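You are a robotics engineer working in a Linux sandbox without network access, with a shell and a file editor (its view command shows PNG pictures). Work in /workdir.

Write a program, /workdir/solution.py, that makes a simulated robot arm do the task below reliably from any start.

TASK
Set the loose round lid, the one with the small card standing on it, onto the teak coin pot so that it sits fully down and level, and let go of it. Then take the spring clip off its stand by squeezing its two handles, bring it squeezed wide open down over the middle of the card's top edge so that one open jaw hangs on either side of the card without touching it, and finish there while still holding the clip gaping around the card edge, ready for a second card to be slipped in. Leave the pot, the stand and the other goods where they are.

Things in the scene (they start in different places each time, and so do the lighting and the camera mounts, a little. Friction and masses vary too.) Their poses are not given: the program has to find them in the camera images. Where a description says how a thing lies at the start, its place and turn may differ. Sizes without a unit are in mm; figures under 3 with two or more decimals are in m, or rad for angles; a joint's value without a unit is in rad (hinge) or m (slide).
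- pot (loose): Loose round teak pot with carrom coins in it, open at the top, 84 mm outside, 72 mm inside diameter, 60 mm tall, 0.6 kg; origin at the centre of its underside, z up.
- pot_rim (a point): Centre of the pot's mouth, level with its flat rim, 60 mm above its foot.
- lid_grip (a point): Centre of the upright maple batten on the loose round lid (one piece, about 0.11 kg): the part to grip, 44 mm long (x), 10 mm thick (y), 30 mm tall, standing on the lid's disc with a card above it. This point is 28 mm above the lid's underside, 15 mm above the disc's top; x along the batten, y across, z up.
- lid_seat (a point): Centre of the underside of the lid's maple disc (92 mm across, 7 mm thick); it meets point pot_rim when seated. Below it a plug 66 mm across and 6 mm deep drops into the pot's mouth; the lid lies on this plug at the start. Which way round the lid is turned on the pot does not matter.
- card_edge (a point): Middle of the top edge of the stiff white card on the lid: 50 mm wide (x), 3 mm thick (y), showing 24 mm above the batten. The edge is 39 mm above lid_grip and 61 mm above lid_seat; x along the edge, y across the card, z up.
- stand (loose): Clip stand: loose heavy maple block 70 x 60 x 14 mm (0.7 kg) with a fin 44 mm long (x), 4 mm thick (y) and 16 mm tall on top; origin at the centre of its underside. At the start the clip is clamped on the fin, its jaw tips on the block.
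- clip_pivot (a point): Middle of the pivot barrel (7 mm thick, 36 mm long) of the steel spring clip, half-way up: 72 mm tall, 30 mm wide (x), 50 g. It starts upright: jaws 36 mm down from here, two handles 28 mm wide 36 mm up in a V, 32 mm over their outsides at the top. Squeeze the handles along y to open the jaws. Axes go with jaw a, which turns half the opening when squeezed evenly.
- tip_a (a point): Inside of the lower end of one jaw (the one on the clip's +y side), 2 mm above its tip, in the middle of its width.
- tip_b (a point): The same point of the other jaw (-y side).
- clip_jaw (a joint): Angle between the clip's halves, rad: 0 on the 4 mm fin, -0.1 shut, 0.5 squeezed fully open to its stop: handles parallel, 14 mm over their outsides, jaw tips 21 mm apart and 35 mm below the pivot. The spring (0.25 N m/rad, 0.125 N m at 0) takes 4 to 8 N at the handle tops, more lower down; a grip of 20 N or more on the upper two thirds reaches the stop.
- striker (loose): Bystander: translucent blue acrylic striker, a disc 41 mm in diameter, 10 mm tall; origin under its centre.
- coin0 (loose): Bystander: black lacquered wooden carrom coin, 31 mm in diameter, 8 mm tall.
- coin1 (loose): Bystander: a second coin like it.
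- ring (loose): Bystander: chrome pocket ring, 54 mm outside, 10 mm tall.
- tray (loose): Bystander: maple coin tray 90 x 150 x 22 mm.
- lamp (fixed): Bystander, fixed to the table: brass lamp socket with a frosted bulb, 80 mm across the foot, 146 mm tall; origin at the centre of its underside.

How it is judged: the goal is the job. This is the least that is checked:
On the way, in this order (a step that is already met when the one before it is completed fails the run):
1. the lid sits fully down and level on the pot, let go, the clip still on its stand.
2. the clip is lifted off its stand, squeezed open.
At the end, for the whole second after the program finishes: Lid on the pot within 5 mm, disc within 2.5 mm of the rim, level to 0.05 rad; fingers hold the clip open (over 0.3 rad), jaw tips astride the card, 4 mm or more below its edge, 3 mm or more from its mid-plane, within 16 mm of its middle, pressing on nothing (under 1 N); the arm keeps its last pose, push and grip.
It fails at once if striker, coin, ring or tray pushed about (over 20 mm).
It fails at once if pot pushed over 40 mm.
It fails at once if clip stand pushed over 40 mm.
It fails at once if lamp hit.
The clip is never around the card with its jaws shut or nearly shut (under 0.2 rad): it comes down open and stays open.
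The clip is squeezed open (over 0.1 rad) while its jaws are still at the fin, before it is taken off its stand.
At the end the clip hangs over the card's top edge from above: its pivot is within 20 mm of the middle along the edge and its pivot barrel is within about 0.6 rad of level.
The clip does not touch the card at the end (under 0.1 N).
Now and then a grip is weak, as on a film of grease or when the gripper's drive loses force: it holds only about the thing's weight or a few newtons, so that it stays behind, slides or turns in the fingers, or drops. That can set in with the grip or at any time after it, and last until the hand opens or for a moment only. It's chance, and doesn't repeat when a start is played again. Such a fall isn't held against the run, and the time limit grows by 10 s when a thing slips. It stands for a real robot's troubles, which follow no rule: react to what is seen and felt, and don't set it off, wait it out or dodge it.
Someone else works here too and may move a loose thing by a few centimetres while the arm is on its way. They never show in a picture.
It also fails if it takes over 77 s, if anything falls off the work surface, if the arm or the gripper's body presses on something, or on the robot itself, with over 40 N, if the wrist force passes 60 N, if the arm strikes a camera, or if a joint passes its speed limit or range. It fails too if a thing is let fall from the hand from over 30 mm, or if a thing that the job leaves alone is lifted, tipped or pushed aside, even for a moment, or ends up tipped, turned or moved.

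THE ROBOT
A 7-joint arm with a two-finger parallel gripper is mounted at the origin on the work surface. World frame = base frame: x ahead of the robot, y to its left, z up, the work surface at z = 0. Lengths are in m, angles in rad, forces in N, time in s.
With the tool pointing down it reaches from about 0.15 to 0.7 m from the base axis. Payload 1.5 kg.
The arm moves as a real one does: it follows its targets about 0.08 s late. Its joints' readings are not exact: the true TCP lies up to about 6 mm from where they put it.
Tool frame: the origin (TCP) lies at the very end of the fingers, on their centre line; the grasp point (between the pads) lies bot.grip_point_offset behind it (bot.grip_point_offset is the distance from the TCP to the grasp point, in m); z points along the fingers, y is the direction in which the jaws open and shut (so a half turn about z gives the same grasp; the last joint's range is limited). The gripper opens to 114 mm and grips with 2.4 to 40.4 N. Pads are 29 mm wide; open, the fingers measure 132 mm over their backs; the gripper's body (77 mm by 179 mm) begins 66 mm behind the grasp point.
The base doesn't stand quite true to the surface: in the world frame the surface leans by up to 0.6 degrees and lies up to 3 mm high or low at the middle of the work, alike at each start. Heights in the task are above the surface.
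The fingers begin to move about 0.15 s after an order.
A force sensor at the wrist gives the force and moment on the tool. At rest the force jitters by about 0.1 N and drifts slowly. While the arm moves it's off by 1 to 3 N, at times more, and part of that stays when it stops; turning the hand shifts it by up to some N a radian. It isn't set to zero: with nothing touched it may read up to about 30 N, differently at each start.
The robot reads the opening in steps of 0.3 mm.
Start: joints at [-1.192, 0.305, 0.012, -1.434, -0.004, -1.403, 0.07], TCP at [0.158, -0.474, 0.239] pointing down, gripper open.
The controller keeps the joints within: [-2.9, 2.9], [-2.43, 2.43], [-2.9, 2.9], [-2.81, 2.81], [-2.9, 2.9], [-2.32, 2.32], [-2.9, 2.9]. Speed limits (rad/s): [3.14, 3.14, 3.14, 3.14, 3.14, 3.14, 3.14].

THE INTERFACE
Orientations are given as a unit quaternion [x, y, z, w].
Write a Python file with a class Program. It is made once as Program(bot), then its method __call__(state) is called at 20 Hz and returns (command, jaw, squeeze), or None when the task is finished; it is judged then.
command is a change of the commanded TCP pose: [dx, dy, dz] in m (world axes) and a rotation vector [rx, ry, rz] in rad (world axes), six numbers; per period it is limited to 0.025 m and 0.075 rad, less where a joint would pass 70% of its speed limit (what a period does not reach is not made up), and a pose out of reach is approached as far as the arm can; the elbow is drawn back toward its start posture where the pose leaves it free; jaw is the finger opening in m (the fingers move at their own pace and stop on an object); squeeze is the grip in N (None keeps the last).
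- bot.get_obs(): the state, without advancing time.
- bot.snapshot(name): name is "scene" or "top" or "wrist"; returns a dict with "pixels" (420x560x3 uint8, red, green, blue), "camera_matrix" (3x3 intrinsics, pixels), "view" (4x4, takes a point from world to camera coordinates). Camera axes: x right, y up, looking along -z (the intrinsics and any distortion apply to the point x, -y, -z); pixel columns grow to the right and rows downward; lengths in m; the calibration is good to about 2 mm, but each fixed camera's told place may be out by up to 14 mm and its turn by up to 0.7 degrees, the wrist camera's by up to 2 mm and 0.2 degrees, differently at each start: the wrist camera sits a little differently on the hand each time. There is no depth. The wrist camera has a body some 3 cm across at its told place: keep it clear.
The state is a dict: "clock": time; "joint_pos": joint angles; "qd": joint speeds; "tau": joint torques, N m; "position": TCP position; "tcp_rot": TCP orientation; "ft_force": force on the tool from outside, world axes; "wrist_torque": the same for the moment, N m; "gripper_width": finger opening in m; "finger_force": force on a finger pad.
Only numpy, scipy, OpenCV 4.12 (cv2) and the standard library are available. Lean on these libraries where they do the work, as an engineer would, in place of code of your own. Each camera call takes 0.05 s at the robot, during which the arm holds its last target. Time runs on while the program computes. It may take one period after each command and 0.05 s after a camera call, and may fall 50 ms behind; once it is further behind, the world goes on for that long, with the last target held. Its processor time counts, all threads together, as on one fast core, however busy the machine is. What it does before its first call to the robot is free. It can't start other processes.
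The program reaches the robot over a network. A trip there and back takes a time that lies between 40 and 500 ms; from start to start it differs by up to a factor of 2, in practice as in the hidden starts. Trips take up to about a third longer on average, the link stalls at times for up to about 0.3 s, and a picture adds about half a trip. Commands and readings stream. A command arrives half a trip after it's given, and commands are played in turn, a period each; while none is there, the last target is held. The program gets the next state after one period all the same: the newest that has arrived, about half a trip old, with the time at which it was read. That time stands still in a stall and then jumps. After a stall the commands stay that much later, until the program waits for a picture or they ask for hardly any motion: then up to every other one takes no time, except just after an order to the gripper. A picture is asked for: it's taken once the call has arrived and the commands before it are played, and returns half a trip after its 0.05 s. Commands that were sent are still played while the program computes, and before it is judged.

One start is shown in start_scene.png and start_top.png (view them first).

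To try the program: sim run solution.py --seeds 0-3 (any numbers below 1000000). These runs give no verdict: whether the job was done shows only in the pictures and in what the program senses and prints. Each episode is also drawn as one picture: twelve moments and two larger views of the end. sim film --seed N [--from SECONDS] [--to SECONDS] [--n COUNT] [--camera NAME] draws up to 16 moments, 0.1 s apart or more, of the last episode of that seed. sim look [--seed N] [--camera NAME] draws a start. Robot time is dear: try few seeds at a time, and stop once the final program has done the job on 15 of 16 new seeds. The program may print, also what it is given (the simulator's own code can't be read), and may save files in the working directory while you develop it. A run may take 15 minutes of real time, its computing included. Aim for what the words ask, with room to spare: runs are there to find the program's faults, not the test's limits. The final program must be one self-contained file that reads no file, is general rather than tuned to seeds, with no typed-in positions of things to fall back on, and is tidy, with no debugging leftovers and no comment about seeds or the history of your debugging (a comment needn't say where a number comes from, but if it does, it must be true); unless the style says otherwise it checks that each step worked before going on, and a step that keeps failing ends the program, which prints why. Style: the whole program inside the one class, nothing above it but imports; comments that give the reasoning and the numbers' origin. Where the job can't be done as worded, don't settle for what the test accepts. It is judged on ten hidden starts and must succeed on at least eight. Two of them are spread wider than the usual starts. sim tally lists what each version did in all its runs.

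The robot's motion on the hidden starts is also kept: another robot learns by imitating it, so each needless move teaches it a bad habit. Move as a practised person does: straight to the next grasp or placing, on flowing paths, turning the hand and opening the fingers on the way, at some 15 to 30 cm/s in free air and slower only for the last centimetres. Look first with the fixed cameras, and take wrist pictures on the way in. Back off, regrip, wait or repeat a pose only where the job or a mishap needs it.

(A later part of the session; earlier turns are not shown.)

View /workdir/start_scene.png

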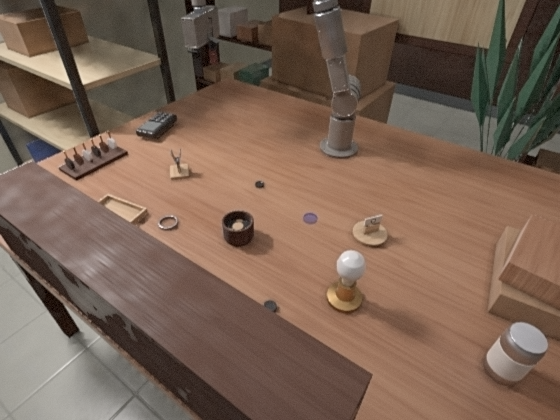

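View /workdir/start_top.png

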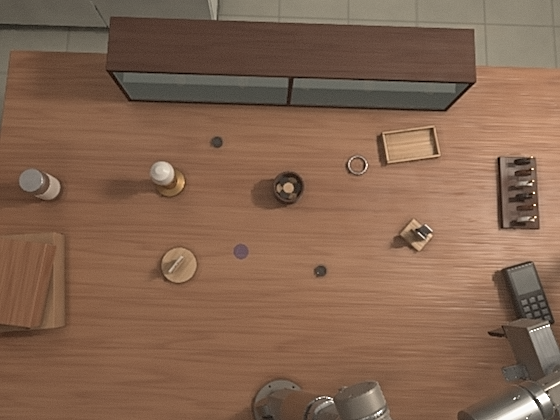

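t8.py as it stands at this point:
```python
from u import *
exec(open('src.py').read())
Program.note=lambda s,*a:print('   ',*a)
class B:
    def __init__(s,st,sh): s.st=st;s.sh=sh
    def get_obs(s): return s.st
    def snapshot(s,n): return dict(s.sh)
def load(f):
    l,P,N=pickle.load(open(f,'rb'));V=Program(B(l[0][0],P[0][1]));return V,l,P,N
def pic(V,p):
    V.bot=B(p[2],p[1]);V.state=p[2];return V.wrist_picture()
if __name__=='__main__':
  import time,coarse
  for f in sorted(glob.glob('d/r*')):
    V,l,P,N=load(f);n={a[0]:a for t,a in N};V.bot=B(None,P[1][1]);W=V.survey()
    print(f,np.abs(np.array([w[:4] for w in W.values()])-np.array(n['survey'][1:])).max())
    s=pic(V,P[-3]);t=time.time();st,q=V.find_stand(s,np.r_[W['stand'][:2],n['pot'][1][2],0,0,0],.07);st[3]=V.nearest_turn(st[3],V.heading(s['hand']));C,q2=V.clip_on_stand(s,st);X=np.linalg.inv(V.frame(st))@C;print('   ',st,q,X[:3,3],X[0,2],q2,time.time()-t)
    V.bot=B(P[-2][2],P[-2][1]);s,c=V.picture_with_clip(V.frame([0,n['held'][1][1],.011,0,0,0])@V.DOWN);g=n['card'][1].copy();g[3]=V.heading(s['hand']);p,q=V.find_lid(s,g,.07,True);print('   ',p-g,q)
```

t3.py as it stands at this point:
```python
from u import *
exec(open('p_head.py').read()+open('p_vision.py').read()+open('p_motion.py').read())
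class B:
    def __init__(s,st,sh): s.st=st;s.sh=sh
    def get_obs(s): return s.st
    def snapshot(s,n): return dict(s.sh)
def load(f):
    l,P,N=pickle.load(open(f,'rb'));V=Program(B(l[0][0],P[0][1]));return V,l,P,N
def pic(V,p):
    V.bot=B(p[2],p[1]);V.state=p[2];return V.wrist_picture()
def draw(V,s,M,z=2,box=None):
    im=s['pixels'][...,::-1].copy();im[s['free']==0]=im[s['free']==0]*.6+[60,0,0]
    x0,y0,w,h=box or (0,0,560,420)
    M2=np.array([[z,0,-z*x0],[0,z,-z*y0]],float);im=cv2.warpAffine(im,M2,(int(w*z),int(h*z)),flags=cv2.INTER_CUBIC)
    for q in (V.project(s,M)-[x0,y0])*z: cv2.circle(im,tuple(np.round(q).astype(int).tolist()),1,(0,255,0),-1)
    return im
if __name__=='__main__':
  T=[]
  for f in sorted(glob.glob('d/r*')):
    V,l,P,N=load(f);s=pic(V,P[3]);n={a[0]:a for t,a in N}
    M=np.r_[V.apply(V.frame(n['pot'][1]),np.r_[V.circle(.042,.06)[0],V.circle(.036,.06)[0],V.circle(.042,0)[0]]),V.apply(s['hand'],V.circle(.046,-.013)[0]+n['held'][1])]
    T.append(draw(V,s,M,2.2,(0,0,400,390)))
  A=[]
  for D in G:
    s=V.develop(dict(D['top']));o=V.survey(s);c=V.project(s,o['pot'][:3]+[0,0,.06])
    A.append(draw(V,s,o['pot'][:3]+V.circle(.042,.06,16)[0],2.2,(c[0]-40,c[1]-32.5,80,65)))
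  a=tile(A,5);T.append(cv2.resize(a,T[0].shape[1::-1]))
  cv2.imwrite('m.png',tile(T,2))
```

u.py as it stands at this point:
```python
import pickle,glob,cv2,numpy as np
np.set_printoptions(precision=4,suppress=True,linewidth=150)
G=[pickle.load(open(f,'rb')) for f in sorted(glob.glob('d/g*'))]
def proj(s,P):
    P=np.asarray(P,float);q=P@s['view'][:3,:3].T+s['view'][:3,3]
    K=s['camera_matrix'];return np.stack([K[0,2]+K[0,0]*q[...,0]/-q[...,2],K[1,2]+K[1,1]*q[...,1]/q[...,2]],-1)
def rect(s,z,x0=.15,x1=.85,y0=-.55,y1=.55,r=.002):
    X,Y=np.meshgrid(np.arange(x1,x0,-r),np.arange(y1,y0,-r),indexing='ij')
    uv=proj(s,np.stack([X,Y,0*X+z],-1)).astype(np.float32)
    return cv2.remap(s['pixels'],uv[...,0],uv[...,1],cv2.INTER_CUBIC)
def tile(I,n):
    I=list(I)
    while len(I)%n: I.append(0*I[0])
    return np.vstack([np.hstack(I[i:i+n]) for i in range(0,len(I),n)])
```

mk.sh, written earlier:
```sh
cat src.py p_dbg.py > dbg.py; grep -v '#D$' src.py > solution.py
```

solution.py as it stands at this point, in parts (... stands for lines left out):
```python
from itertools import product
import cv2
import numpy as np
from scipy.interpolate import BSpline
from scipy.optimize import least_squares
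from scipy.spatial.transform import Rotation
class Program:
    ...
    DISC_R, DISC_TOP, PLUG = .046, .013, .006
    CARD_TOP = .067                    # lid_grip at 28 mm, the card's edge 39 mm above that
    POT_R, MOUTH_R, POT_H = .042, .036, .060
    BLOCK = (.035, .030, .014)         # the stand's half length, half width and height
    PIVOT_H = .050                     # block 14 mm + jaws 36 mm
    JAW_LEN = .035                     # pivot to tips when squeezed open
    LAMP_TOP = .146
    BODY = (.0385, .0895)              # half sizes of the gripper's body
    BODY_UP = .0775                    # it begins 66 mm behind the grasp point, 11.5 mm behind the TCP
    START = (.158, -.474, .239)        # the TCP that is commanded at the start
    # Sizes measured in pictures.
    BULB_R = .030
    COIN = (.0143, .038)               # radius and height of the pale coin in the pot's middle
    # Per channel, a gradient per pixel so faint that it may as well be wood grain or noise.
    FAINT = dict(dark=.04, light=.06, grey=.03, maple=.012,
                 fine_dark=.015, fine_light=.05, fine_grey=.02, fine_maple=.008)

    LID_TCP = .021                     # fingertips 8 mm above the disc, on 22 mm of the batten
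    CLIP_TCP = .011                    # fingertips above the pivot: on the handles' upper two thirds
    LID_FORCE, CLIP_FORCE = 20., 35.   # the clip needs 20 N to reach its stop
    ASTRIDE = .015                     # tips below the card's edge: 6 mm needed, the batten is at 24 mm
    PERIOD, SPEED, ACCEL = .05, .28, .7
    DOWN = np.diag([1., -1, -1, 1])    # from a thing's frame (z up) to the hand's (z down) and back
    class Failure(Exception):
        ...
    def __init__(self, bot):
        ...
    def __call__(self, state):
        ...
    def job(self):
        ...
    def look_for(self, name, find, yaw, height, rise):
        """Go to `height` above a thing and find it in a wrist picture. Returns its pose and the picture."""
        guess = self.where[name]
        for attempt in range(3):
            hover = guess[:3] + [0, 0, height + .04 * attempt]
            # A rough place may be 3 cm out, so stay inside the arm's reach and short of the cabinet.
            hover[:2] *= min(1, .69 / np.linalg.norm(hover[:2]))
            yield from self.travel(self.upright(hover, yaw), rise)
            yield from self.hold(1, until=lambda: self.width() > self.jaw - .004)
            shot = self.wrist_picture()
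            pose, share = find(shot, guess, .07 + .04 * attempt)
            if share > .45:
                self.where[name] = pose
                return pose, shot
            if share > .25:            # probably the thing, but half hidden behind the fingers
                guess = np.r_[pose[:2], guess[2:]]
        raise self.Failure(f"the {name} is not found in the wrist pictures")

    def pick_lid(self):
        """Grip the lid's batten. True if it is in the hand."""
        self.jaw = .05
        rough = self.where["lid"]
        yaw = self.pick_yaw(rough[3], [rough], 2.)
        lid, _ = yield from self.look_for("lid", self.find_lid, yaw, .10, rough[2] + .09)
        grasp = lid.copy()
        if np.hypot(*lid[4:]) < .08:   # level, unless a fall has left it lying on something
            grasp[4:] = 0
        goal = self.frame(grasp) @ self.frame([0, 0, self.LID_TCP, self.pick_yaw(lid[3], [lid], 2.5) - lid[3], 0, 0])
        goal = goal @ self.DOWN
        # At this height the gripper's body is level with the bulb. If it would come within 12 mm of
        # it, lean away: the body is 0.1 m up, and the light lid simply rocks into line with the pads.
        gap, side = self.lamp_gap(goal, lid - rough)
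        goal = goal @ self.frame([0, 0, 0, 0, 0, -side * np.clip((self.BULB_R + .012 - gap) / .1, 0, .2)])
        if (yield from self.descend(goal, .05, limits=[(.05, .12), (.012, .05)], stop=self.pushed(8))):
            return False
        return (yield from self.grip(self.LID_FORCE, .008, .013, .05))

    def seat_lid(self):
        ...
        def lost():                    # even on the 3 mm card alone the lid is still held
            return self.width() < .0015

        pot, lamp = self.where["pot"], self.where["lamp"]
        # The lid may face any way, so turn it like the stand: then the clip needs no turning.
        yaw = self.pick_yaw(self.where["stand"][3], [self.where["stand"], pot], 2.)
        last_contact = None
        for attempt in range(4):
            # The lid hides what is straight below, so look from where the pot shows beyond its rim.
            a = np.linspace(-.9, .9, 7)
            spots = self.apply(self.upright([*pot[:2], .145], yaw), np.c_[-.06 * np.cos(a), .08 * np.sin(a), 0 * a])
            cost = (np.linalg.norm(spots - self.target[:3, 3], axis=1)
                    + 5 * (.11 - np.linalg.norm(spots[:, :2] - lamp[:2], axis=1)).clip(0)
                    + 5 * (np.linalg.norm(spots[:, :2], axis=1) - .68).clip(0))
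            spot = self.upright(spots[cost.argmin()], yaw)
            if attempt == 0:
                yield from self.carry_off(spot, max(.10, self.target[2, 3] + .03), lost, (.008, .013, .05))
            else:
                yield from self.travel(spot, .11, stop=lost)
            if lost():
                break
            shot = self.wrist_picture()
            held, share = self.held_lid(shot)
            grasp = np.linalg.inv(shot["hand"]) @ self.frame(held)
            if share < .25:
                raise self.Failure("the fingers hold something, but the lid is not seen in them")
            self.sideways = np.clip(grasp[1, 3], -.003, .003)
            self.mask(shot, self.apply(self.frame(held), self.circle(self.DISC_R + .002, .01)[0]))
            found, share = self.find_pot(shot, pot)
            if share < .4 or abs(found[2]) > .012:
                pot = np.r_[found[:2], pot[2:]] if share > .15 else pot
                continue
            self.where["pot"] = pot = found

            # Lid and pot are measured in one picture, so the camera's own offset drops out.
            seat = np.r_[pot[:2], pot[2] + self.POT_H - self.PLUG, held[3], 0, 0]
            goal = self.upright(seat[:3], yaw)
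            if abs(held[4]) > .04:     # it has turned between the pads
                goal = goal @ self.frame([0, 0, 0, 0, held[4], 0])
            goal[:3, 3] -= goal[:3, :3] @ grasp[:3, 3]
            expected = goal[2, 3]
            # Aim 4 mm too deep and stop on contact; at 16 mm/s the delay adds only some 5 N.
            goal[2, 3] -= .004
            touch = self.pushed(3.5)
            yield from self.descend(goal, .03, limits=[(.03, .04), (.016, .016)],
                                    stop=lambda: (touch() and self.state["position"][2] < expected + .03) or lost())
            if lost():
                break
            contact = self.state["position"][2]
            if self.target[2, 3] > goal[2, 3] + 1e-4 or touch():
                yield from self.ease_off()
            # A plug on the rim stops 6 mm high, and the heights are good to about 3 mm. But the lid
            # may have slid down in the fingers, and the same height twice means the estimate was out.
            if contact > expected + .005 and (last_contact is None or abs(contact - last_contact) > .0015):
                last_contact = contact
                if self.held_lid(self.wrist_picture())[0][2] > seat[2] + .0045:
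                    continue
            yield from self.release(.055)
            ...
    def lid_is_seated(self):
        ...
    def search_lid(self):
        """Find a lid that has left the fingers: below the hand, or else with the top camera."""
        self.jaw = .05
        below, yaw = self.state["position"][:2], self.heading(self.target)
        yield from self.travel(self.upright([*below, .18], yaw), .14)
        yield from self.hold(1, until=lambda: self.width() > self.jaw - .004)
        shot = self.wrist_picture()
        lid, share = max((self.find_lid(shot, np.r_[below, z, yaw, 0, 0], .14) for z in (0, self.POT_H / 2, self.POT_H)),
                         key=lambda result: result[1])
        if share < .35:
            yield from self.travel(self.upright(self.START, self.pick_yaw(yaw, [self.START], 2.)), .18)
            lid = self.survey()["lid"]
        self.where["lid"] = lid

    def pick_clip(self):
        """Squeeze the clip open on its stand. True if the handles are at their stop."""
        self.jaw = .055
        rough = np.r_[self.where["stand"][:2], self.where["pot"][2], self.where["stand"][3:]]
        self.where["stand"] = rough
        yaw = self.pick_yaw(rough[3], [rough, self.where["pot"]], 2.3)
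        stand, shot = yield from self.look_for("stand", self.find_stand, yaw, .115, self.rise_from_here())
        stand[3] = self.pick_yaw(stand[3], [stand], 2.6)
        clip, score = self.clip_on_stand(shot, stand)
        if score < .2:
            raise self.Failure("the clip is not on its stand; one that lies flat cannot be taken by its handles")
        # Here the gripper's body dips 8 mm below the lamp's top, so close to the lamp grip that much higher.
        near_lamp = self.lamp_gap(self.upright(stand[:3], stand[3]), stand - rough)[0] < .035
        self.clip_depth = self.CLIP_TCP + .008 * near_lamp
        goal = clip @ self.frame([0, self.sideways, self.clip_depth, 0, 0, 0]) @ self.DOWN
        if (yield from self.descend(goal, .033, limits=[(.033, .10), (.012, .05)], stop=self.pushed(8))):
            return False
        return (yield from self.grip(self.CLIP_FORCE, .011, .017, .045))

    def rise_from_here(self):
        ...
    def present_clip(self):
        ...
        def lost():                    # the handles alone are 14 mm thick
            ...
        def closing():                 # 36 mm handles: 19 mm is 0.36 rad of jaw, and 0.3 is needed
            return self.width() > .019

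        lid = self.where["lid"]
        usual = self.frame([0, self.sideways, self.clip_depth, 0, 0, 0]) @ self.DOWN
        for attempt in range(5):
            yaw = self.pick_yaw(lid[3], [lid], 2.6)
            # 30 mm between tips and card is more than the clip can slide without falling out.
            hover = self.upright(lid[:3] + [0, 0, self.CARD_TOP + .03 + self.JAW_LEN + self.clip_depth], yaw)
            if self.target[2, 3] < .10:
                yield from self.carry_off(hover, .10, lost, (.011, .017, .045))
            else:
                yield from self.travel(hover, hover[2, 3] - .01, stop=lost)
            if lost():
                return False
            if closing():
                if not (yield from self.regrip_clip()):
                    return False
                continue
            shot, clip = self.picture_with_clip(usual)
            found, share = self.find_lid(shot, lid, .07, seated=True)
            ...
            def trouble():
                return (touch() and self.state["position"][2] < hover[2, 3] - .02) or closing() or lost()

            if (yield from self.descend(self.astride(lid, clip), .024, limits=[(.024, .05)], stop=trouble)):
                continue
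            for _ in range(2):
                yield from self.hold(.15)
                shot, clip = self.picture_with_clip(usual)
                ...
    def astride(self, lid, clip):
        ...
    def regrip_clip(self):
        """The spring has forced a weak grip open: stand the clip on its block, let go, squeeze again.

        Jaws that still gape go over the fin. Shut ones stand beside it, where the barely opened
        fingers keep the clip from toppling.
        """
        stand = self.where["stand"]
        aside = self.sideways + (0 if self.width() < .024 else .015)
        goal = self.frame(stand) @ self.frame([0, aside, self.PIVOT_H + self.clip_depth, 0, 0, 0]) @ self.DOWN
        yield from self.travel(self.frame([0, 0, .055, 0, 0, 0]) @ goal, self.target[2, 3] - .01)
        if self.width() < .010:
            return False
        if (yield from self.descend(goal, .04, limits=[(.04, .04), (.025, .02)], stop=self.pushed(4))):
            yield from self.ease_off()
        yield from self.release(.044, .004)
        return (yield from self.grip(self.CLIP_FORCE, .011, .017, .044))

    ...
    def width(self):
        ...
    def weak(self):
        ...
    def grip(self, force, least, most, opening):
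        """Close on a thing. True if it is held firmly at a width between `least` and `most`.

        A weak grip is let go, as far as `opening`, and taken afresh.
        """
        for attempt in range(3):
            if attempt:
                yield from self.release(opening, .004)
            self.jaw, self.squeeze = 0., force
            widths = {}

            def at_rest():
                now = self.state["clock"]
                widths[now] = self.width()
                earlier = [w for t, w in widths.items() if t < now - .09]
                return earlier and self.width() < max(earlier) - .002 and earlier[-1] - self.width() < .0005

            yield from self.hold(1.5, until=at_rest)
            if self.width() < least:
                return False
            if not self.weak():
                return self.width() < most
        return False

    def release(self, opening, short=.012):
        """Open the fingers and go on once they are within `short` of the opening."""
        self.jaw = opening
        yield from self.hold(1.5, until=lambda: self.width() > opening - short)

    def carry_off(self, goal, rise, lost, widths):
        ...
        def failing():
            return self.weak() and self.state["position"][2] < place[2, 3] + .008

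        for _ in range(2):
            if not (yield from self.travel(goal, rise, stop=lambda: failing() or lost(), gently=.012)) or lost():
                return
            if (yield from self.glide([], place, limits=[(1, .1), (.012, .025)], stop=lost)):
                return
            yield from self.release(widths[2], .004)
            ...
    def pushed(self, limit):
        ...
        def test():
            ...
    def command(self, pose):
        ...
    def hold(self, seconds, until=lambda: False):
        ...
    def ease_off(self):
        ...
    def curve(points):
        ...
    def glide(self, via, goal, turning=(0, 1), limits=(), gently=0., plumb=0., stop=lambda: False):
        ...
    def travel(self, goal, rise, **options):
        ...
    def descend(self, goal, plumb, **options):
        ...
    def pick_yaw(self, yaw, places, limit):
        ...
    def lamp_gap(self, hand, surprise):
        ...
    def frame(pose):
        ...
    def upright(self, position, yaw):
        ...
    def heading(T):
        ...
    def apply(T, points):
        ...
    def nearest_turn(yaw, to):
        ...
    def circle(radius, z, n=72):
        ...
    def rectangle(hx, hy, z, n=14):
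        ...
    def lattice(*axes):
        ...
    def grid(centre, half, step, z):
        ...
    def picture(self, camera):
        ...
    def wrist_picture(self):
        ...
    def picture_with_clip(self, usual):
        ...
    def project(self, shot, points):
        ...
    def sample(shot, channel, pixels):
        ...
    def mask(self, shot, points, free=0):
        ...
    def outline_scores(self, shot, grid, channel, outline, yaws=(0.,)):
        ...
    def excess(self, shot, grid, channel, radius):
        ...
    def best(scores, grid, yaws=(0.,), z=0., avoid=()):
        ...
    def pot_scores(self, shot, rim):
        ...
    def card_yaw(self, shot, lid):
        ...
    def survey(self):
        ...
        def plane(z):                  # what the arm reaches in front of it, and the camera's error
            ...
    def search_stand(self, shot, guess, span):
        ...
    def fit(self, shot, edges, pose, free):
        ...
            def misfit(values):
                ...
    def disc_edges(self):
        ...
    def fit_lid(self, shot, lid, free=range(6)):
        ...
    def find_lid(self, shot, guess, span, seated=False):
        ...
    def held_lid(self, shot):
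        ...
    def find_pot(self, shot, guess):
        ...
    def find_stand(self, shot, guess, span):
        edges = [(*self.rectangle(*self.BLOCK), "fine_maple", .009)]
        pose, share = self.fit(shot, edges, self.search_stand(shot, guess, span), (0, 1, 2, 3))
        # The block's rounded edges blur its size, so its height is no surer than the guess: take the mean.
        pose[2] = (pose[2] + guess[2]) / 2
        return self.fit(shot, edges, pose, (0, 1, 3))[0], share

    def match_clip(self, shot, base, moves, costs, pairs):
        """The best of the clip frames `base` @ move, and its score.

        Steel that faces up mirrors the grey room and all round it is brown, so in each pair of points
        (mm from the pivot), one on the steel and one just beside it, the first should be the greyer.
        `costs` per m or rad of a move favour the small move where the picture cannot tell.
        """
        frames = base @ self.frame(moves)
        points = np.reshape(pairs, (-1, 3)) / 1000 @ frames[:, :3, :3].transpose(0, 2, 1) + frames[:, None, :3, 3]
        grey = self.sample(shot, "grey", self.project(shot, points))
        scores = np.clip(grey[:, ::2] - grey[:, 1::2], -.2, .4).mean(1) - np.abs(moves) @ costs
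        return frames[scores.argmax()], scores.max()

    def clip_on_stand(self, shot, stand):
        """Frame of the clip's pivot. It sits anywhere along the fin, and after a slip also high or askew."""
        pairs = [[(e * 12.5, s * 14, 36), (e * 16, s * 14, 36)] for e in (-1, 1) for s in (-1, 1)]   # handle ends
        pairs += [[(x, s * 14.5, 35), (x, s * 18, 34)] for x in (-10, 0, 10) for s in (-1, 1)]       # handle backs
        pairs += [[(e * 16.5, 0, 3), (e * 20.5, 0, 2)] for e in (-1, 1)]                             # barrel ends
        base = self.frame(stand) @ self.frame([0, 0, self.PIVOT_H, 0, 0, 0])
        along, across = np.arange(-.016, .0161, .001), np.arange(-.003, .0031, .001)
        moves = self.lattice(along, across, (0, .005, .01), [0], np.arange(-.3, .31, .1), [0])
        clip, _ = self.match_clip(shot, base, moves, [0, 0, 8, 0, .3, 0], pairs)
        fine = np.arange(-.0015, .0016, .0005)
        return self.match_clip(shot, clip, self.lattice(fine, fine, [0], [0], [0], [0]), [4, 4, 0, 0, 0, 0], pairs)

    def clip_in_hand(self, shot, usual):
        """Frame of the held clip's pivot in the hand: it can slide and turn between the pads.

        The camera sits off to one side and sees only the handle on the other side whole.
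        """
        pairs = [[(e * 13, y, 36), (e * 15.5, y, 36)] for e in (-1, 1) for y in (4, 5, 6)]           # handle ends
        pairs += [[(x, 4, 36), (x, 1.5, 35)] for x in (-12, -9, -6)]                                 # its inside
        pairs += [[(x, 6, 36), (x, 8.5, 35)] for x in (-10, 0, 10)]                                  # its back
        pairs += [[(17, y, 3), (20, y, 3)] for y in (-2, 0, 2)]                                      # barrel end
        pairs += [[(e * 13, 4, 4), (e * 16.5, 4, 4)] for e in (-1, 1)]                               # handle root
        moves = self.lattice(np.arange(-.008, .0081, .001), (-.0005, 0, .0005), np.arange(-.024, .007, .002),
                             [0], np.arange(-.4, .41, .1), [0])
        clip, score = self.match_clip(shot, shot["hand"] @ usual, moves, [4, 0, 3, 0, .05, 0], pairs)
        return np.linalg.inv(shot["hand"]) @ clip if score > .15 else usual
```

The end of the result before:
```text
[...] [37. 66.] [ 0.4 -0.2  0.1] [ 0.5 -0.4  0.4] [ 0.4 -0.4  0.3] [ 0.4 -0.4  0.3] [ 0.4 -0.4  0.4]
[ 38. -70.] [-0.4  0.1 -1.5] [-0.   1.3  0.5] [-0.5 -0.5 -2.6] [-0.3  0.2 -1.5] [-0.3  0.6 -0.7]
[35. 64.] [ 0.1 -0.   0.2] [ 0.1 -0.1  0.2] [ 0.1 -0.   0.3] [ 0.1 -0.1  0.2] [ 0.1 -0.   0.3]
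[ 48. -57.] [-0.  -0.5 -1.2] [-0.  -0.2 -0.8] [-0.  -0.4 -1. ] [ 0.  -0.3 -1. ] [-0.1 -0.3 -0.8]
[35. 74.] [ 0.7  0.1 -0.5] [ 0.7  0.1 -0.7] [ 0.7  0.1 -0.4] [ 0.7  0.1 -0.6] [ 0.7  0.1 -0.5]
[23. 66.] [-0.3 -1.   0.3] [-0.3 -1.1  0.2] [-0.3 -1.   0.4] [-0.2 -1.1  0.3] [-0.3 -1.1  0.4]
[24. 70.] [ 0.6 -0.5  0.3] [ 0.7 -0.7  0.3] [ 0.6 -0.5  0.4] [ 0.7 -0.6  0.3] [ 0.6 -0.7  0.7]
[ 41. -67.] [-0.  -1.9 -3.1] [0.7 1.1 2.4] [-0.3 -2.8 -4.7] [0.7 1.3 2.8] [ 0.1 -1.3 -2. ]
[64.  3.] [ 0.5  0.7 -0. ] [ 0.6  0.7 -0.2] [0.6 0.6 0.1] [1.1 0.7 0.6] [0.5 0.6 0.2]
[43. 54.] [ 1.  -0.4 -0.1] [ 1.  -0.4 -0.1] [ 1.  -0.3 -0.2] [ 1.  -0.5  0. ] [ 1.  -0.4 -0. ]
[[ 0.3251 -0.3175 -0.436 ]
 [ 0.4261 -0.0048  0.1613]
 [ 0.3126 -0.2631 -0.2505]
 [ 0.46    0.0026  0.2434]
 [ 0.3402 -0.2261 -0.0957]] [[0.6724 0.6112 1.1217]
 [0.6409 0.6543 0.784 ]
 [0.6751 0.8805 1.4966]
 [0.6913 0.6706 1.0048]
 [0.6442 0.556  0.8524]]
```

```bash
cd /workdir; python3 - <<'E'
s=open('src.py').read()
def R(a,b):
    global s
    assert s.count(a)==1,(a,s.count(a));s=s.replace(a,b)
R("COIN = (.0143, .038) ","COIN = (.0143, .039) ")
R('''            # The lid hides what is straight below, so look from where the pot shows beyond its rim.
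            a = np.linspace(-.9, .9, 7)
            spots = self.apply(self.upright([*pot[:2], .145], yaw), np.c_[-.06 * np.cos(a), .08 * np.sin(a), 0 * a])
''','''            # The lid hides what is straight below, so look from where the pot shows beyond its rim but is
            # still nearly under the camera (hand x 67, y 20 mm): in a slanting view a wrong height shifts it.
            a = np.linspace(-.15, .75, 5)
            spots = self.apply(self.upright([*pot[:2], .145], yaw), np.c_[-.06 * np.cos(a), -.08 * np.sin(a), 0 * a])
''')
R('''        guess = self.where[name]
''','''        guess = self.where[name]
        self.jaw = .08                 # wide enough to keep the fingers out of the view
''')
R('''        self.jaw = .05
        rough = self.where["lid"]''','''        rough = self.where["lid"]''')
R('''        grasp = lid.copy()
        if np.hypot(*lid[4:]) < .08:   # level, unless a fall has left it lying on something
            grasp[4:] = 0
''','''        self.jaw = .045
        grasp = lid.copy()
        # It lies level, unless two looks agree that a fall has left it leaning on something.
        if min(np.hypot(*lid[4:]), np.hypot(*rough[4:])) < .06:
            grasp[4:] = 0
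''')
R('''        self.jaw = .05
        below,''','''        self.jaw = .08
        below,''')
R('''        self.jaw = .055
        rough = np.r_''','''        rough = np.r_''')
R('''        stand[3] = self.pick_yaw(stand[3], [stand], 2.6)
''','''        self.jaw = .055
        stand[3] = self.pick_yaw(stand[3], [stand], 2.6)
''')
R("yield from self.release(.055)","yield from self.release(.08, .037)")
R("def release(self, opening, short=.012):","def release(self, opening, short=.004):")
s=s.replace("release(.044, .004)","release(.044)").replace("release(opening, .004)","release(opening)").replace("release(widths[2], .004)","release(widths[2])")
s=s.replace(".013, .05)",".013, .03)")
R("def match_clip(self, shot, base, moves, costs, pairs):","def match_clip(self, shot, base, moves, costs, pairs, masked):")
R('''        `costs` per m or rad of a move favour the small move where the picture cannot tell.
''','''        `costs` per m or rad of a move favour the small move where the picture cannot tell.
        With `masked`, pairs behind the fingers are left out.
''')
R('''        grey = self.sample(shot, "grey", self.project(shot, points))
        scores = np.clip(grey[:, ::2] - grey[:, 1::2], -.2, .4).mean(1) - np.abs(moves) @ costs
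''','''        pixels = self.project(shot, points)
        grey = self.sample(shot, "grey", pixels)
        free = self.sample(shot, "free", pixels) if masked else np.ones_like(grey)
        seen = free[:, ::2] * free[:, 1::2]
        steps = np.clip(grey[:, ::2] - grey[:, 1::2], -.2, .4)
        scores = (steps * seen).sum(1) / np.maximum(seen.sum(1), len(pairs) / 2) - np.abs(moves) @ costs
''')
R(".3, 0], pairs)",".3, 0], pairs, True)");R("[4, 4, 0, 0, 0, 0], pairs)","[4, 4, 0, 0, 0, 0], pairs, True)");R(".05, 0], pairs)",".05, 0], pairs, False)")
R("if score < .2:","if score < .17:")
open('src.py','w').write(s)
E
sh mk.sh; cat > t11.py <<'E'
from t8 import *
for f in sorted(glob.glob('d/r*')):
    V,l,P,N=load(f)
    for t,a in N:
        if a[0]!='stand':continue
        s=pic(V,[p for p in P if p[2] and p[2]['clock']==t][0]);st=a[1].copy();st[3]=V.nearest_turn(st[3],V.heading(s['hand']))
        C,q=V.clip_on_stand(s,st);X=np.linalg.inv(V.frame(st))@C;e=st.copy();e[:2]+=V.frame(st)[:2,0]*.07;print(X[:3,3],X[0,2].round(2),q,V.clip_on_stand(s,e)[1])
E
python3 t11.py
cat > inj.py <<'E'

import os
_Q=Program
class Program(_Q):
    # test harness: injects my own faults
    def __call__(s,st):
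        c=super().__call__(st)
        if c is None: return c
        d,j,q=c;g=[t for t,a in s.notes if a[0]=='gripped'];z=st['position'][2]
        if not hasattr(s,'t0'): s.t0=None
        if MODE=='liddrop' and len(g)==1 and st['clock']>g[0]+1.5:
            s.t0=s.t0 or st['clock']
            if st['clock']<s.t0+.2: j=.03
        if MODE=='clipsag' and len(g)==2 and st['clock']>g[1]+1.2 and not any(a[0]=='regrip clip' and j>0 for t,a in s.notes): q=2.4
        if MODE=='lift' and len(g) in(1,3) and j==0 and not s.__dict__.get('u%d'%len(g)): q=8
        if MODE=='lift' and j>0 and g: s.__dict__['u%d'%len(g)]=1
        return d,j,q
    def find_pot(s,*a):
        p,q=super().find_pot(*a)
        if MODE=='miss' and not hasattr(s,'m'): s.m=1;p[0]+=.007;p[2]+=.004
        return p,q
E
for m in liddrop:14 clipsag:17 lift:18 miss:19; do (cat dbg.py; echo "MODE='${m%:*}'"; cat inj.py) > inj_${m%:*}.py; done; mv d/r* old/
for m in liddrop:14 clipsag:17 lift:18 miss:19; do echo == $m; sim run inj_${m%:*}.py --seeds ${m#*:}; done
```

```text
[0.001 0.001 0.05 ] 0.0 0.3829803168773651 0.05167256328463554
[0.    0.001 0.05 ] 0.0 0.35805657505989075 0.05081600695848465
[-0.0025  0.      0.05  ] 0.0 0.37812829422950744 0.03788106548786163
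[0.0025 0.001  0.05  ] 0.0 0.35420832443237305 0.01636929251253605
[-0.0015  0.0005  0.05  ] 0.0 0.34020904517173767 0.018296318128705025
[-0.001  0.001  0.05 ] 0.0 0.3048464357852936 0.028459524735808372
[-0.004  -0.0015  0.05  ] 0.0 0.35514471340179443 0.021851539611816406
[ 0.0005 -0.0005  0.05  ] 0.0 0.3374663076400757 0.016597718000411987
== liddrop:14
seed 14: ran (24.58 s, 0.66 s of it while the program computed)
  peaks (forces smoothed over 0.04 s; joint_speed as a share of its limit): {'wrist_N': 8.19, 'joint_speed': 0.31}
  printed:
    d/r1799222477760164304.pkl
    0.12 survey [0.595  0.3825 0.     0.    ] [0.415 0.165 0.    0.   ] [ 0.555  -0.2475  0.      0.6283] [ 0.692  -0.072   0.      1.1781]
    3.22 lid [ 0.556  -0.2627  0.0034  0.6346 -0.0178 -0.01  ] 0.79
    5.02 gripped 0.009805 [-0.001 -0.    -0.001]
    7.32 lid lost [0.4215 0.0684 0.1518]
    8.27 search [ 0.4315 -0.0047  0.0002  1.2196 -0.0222 -0.0104] 0.825
    9.35 lid [ 0.4321 -0.0044  0.0021  1.2168 -0.0187 -0.0176] 0.96
    11.15 gripped 0.010069999999999999 [-0.0008 -0.0006 -0.0006]
    12.70 held [-0.0001  0.0005  0.02  ] [-0.0182 -0.0111] 0.56
    12.70 pot [0.425  0.1518 0.0028 0.     0.     0.    ] 0.48
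    14.75 touch [-0.0005  0.0001  0.0044] high 0.0004
    15.50 seated [-0.0003  0.0003  0.0006  0.015  -0.017  -0.0087] 0.35
    17.69 stand [ 0.6961 -0.0888  0.0042  1.1884  0.      0.    ] 0.66
    17.69 clip [-0.001  0.001  0.05 ] 0.0 0.3260822594165802
    19.55 gripped 0.013515 [-0.     -0.0012 -0.0002]
    21.85 inhand [-0.001 -0.     0.011] -0.0 0.3
    21.85 card [0.4243 0.1523 0.0563 1.2232 0.     0.    ] 0.76 0.03
    23.05 inhand [-0.001 -0.     0.011] -0.0 0.23
    Done: jaw tips 16 mm below the card's edge, -0.2 mm along it and 0.2 mm across from its middle, handles 13.5 mm apart.
seed 14 drawn, picture: /workdir/pics/film_50_14.png
1 run
== clipsag:17
seed 17: ran (27.51 s, 0.46 s of it while the program computed)
  peaks (forces smoothed over 0.04 s; joint_speed as a share of its limit): {'wrist_N': 11.08, 'joint_speed': 0.21}
  printed:
    d/r1799222501848465273.pkl
    0.15 survey [0.52   0.3375 0.     0.    ] [ 0.5875 -0.14    0.      0.    ] [ 0.4925 -0.2325  0.      0.1396] [0.5155 0.213  0.     0.2945]
    2.90 lid [ 0.5115 -0.2485  0.0042  0.1732 -0.0227 -0.0058] 0.96
    4.87 gripped 0.009805 [-0.0012  0.     -0.0012]
    6.32 held [ 0.0013 -0.0009  0.0205] [-0.0076 -0.0051] 0.63
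    6.32 pot [ 0.6056 -0.1498  0.0036  0.      0.      0.    ] 0.41
    8.50 touch [-0.0005  0.0001  0.0057] high 0.0017
    9.25 seated [-0.0002 -0.0003  0.0021 -0.0157 -0.0041 -0.0154] 0.49
    11.62 stand [0.5343 0.2026 0.0026 0.3146 0.     0.    ] 0.77
    11.62 clip [ 0.0025 -0.      0.05  ] 0.0 0.33469567108154297
    13.57 gripped 0.013515 [-0.0005  0.0013  0.0004]
    15.87 regrip clip 0.034185
    20.82 gripped 0.034185 [-0.0008 -0.0003 -0.0008]
    20.82 weak grip 0.034185 2.3998489743098617
    22.27 gripped 0.013515 [-0.0008  0.0013  0.0006]
    24.62 inhand [ 0.001  -0.0009  0.019 ] -0.0 0.37
    24.62 card [ 0.6056 -0.15    0.0594  0.3009  0.      0.    ] 0.76 0.033
    25.89 inhand [ 0.001  -0.0009  0.019 ] -0.0 0.34
    Done: jaw tips 15 mm below the card's edge, -0.5 mm along it and -0.4 mm across from its middle, handles 13.5 mm apart.
seed 17 drawn, picture: /workdir/pics/film_51_17.png
1 run
== lift:18
seed 18: ran (21.77 s, 0.48 s of it while the program computed)
  peaks (forces smoothed over 0.04 s; joint_speed as a share of its limit): {'wrist_N': 9.5, 'joint_speed': 0.3}; upsets: ['lid was moved 35 mm at 1.7 s']
  printed:
    d/r1799222527463557070.pkl
    0.15 survey [0.4975 0.4275 0.     0.    ] [ 0.5175 -0.0075  0.      0.    ] [ 0.3875 -0.2175  0.      2.2689] [0.5705 0.295  0.     0.7854]
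    2.30 lid [ 0.4168 -0.2115  0.002   2.2563  0.0184 -0.0123] 0.96
    4.55 gripped 0.009805 [-0.0013 -0.     -0.001 ]
    4.65 weak at lift -0.0009481451156036352 0.0033256424899708037
    5.90 gripped 0.009805 [ 0.     -0.0006 -0.0002]
    8.29 held [ 0.002  -0.0004  0.0202] [-0.0141  0.002 ] 0.6
    8.29 pot [ 0.5135 -0.0172  0.0046  0.      0.      0.    ] 0.49
    10.44 touch [-0.0005 -0.0001  0.0041] high 0.0001
    11.18 seated [ 0.     -0.0002  0.0001 -0.0043 -0.0173 -0.0098] 0.41
    13.34 stand [0.5713 0.291  0.0025 0.8144 0.     0.    ] 0.79
    13.34 clip [0.001  0.0015 0.05  ] 0.0 0.3708717863559723
    15.22 gripped 0.013515 [ 0.0008 -0.0027  0.0003]
    15.32 weak at lift 0.00025241191452274325 0.0034048439679633946
    16.77 gripped 0.013515 [ 0.0003 -0.0008 -0.0004]
    18.93 inhand [ 0.001  -0.0009  0.011 ] -0.0 0.35
    18.93 card [ 0.5133 -0.0176  0.0578  0.8176  0.      0.    ] 0.74 0.048
    20.23 inhand [ 0.001  -0.0009  0.011 ] -0.0 0.33
    Done: jaw tips 16 mm below the card's edge, -0.1 mm along it and 0.3 mm across from its middle, handles 13.5 mm apart.
seed 18 drawn, picture: /workdir/pics/film_52_18.png
1 run
== miss:19
seed 19: ran (24.87 s, 0.51 s of it while the program computed)
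  peaks (forces smoothed over 0.04 s; joint_speed as a share of its limit): {'wrist_N': 12.4, 'joint_speed': 0.32}
  printed:
    d/r1799222550006718080.pkl
    0.15 survey [0.6675 0.295  0.     0.    ] [0.47  0.205 0.    0.   ] [ 0.5225 -0.205   0.      0.0698] [0.452  0.08   0.     2.7489]
    3.02 lid [ 0.5127 -0.2241  0.0018  0.0789 -0.0331 -0.0021] 0.79
    4.91 gripped 0.009805 [-0.0014 -0.     -0.0012]
    7.61 held [ 0.0018 -0.001   0.0187] [-0.0303 -0.0019] 0.61
    7.61 pot [0.469  0.1939 0.0062 0.     0.     0.    ] 0.5
    9.53 touch [-0.0007 -0.0004  0.008 ] high 0.004
    10.28 seated [-0.003   0.0012  0.0099  0.0248  0.1087  0.0824] 0.41
    11.28 lid [ 0.4688  0.1947  0.0621  2.7339  0.1136 -0.0728] 0.84
    13.22 gripped 0.009805 [-0.0006 -0.0008 -0.0007]
    14.37 held [-0.0001 -0.001   0.0199] [ 0.0053 -0.0085] 0.59
    14.37 pot [0.4615 0.1931 0.0014 0.     0.     0.    ] 0.48
    16.32 touch [-0.0004 -0.0004  0.0074] high 0.0034
    17.06 seated [ 0.0005 -0.0001  0.0023 -0.008  -0.0246  0.0099] 0.48
    18.51 stand [0.4431 0.0684 0.0007 2.7792 0.     0.    ] 0.75
    18.51 clip [-0.002 -0.001  0.05 ] 0.0 0.35172781348228455
    20.42 gripped 0.013515 [0.0012 0.0003 0.0002]
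    22.07 inhand [ 0.    -0.001  0.009] -0.0 0.28
    22.07 card [ 0.4617  0.1943  0.0571 -0.436   0.      0.    ] 0.72 -0.036
    23.33 inhand [ 0.    -0.001  0.009] -0.0 0.25
    Done: jaw tips 15 mm below the card's edge, -0.5 mm along it and -0.0 mm across from its middle, handles 13.5 mm apart.
seed 19 drawn, picture: /workdir/pics/film_53_19.png
1 run
```

```bash
cd /workdir; cat > t12.py <<'E'
from t8 import *
from t3 import draw
T=[]
for f in sorted(glob.glob('d/r*')):
    V,l,P,N=load(f)
    for t,a in N:
        if a[0]=='pot':
            s=pic(V,[p for p in P if p[2] and p[2]['clock']==t][0]);T.append(draw(V,s,V.apply(V.frame(a[1]),np.r_[V.circle(.042,.06)[0],V.circle(.036,.06)[0],V.circle(*V.COIN,20)[0]]),1.5,(160,0,360,270)))
cv2.imwrite('m.png',tile(T,3))
E
python3 t12.py
```

View /workdir/m.png

View /workdir/pics/film_51_17.png

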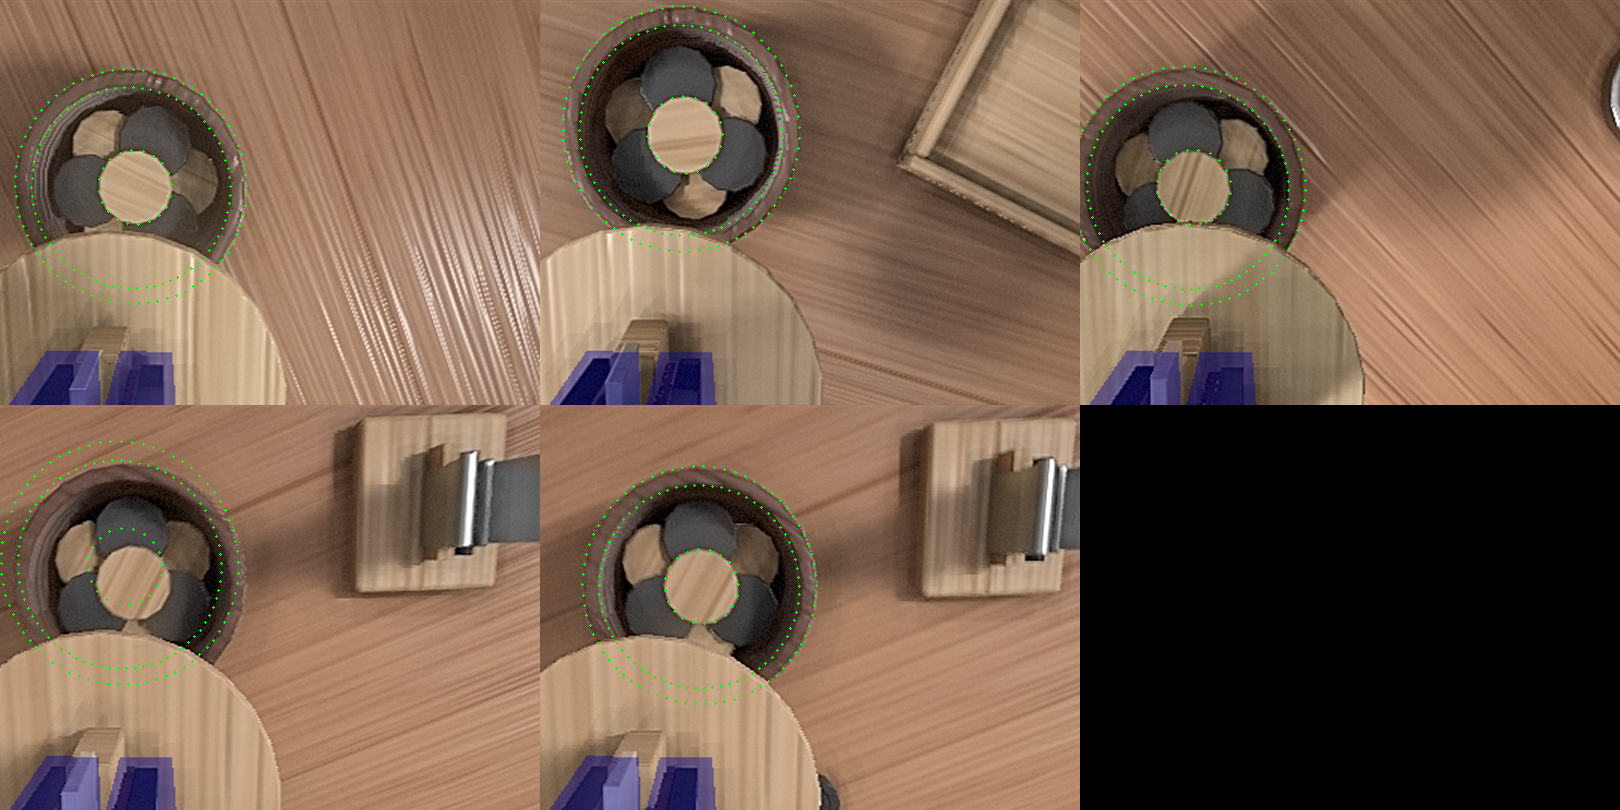

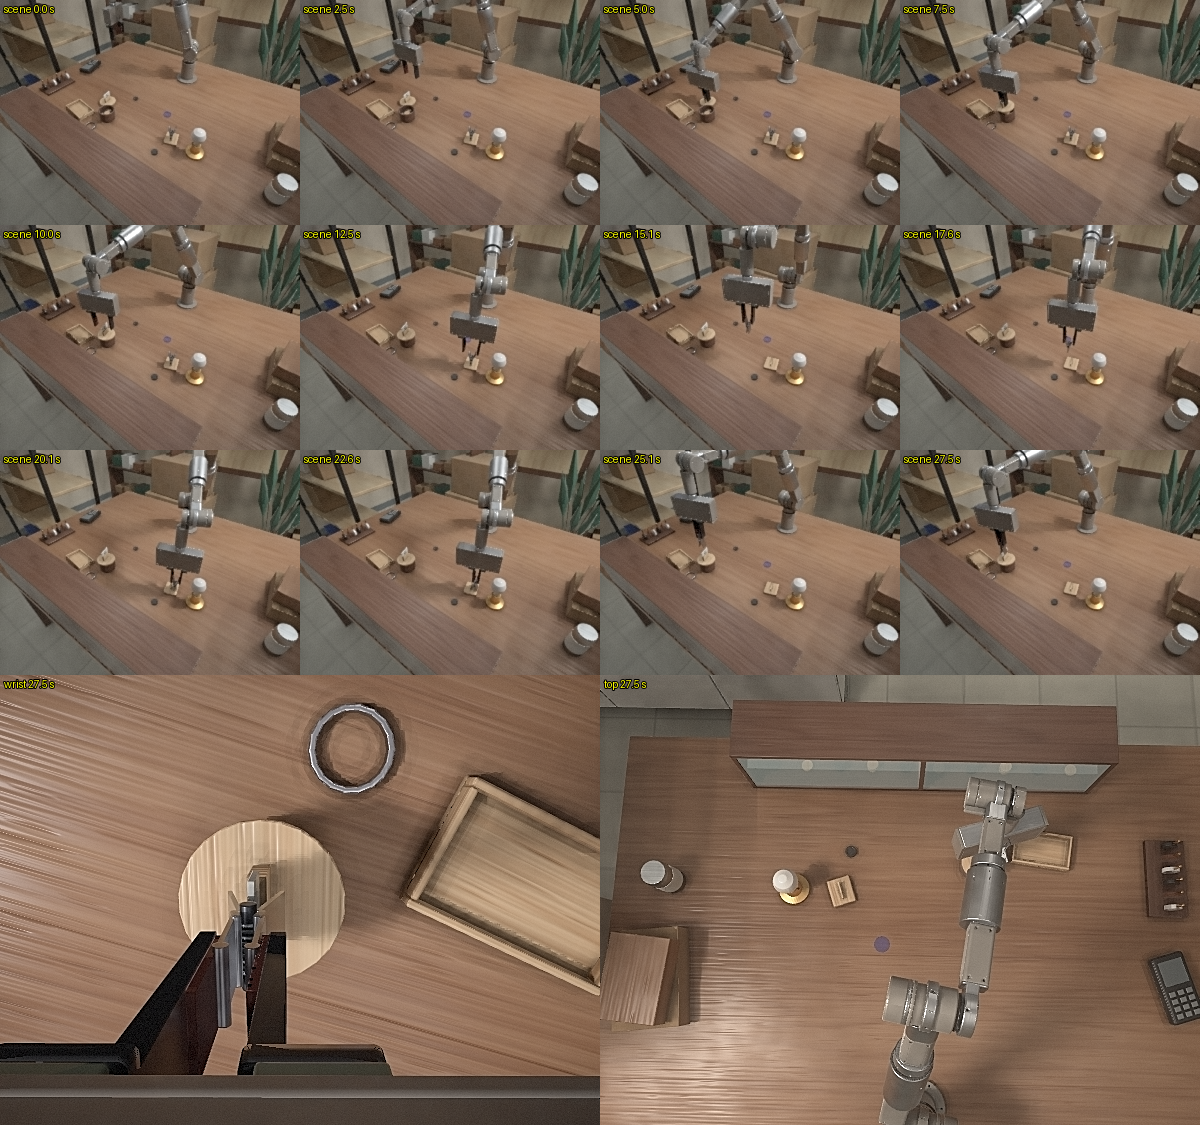

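```bash
cd /workdir; python3 - <<'E'
s=open('src.py').read()
def R(a,b):
    global s
    assert s.count(a)==1,(a,s.count(a));s=s.replace(a,b)
R("            if share < .4 or abs(found[2]) > .012:","            # The lid hides up to a third of the rim, and the surface lies within about 10 mm of z = 0.\n            if share < .32 or abs(found[2]) > .014:")
R('''                shot, clip = self.picture_with_clip(usual)
                lid, share''','''                shot, clip = self.picture_with_clip(clip)
                lid, share''')
open('src.py','w').write(s)
E
sh mk.sh; cat > pl.py <<'E'
from u import *
import sys
T=[]
for f in sys.argv[1:]:
    l,P,N=pickle.load(open(f,'rb'));t=np.array([s['clock'] for s,_,_ in l]);p=np.array([s['position'] for s,_,_ in l]);w=np.array([s['gripper_width'] for s,_,_ in l])
    v=np.linalg.norm(p[2:]-p[:-2],axis=1)/np.maximum(t[2:]-t[:-2],.05)
    im=np.full((330,1600,3),255,np.uint8)
    def L(x,y,c): cv2.polylines(im,[np.c_[x,y].astype(np.int32)],False,c,1,cv2.LINE_AA)
    L(t*55,320-p[:,2]*1200,(255,0,0));L(t[1:-1]*55,320-v*1000,(0,0,255));L(t*55,320-w*1200,(0,150,0));L(1430-p[:,1]*330,320-p[:,0]*400,(0,0,0))
    T.append(im);print(np.abs([s['joint_pos'][6] for s,_,_ in l]).max())
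cv2.imwrite('m.png',np.vstack(T))
E
python3 pl.py old/r1799222370481961561.pkl old/r1799222370487054193.pkl old/r1799222370522212753.pkl d/r1799222527463557070.pkl
```

View /workdir/m.png

```text
2.116503907628134
0.6023377942243394
2.3688625864362
0.7960133399003856
```

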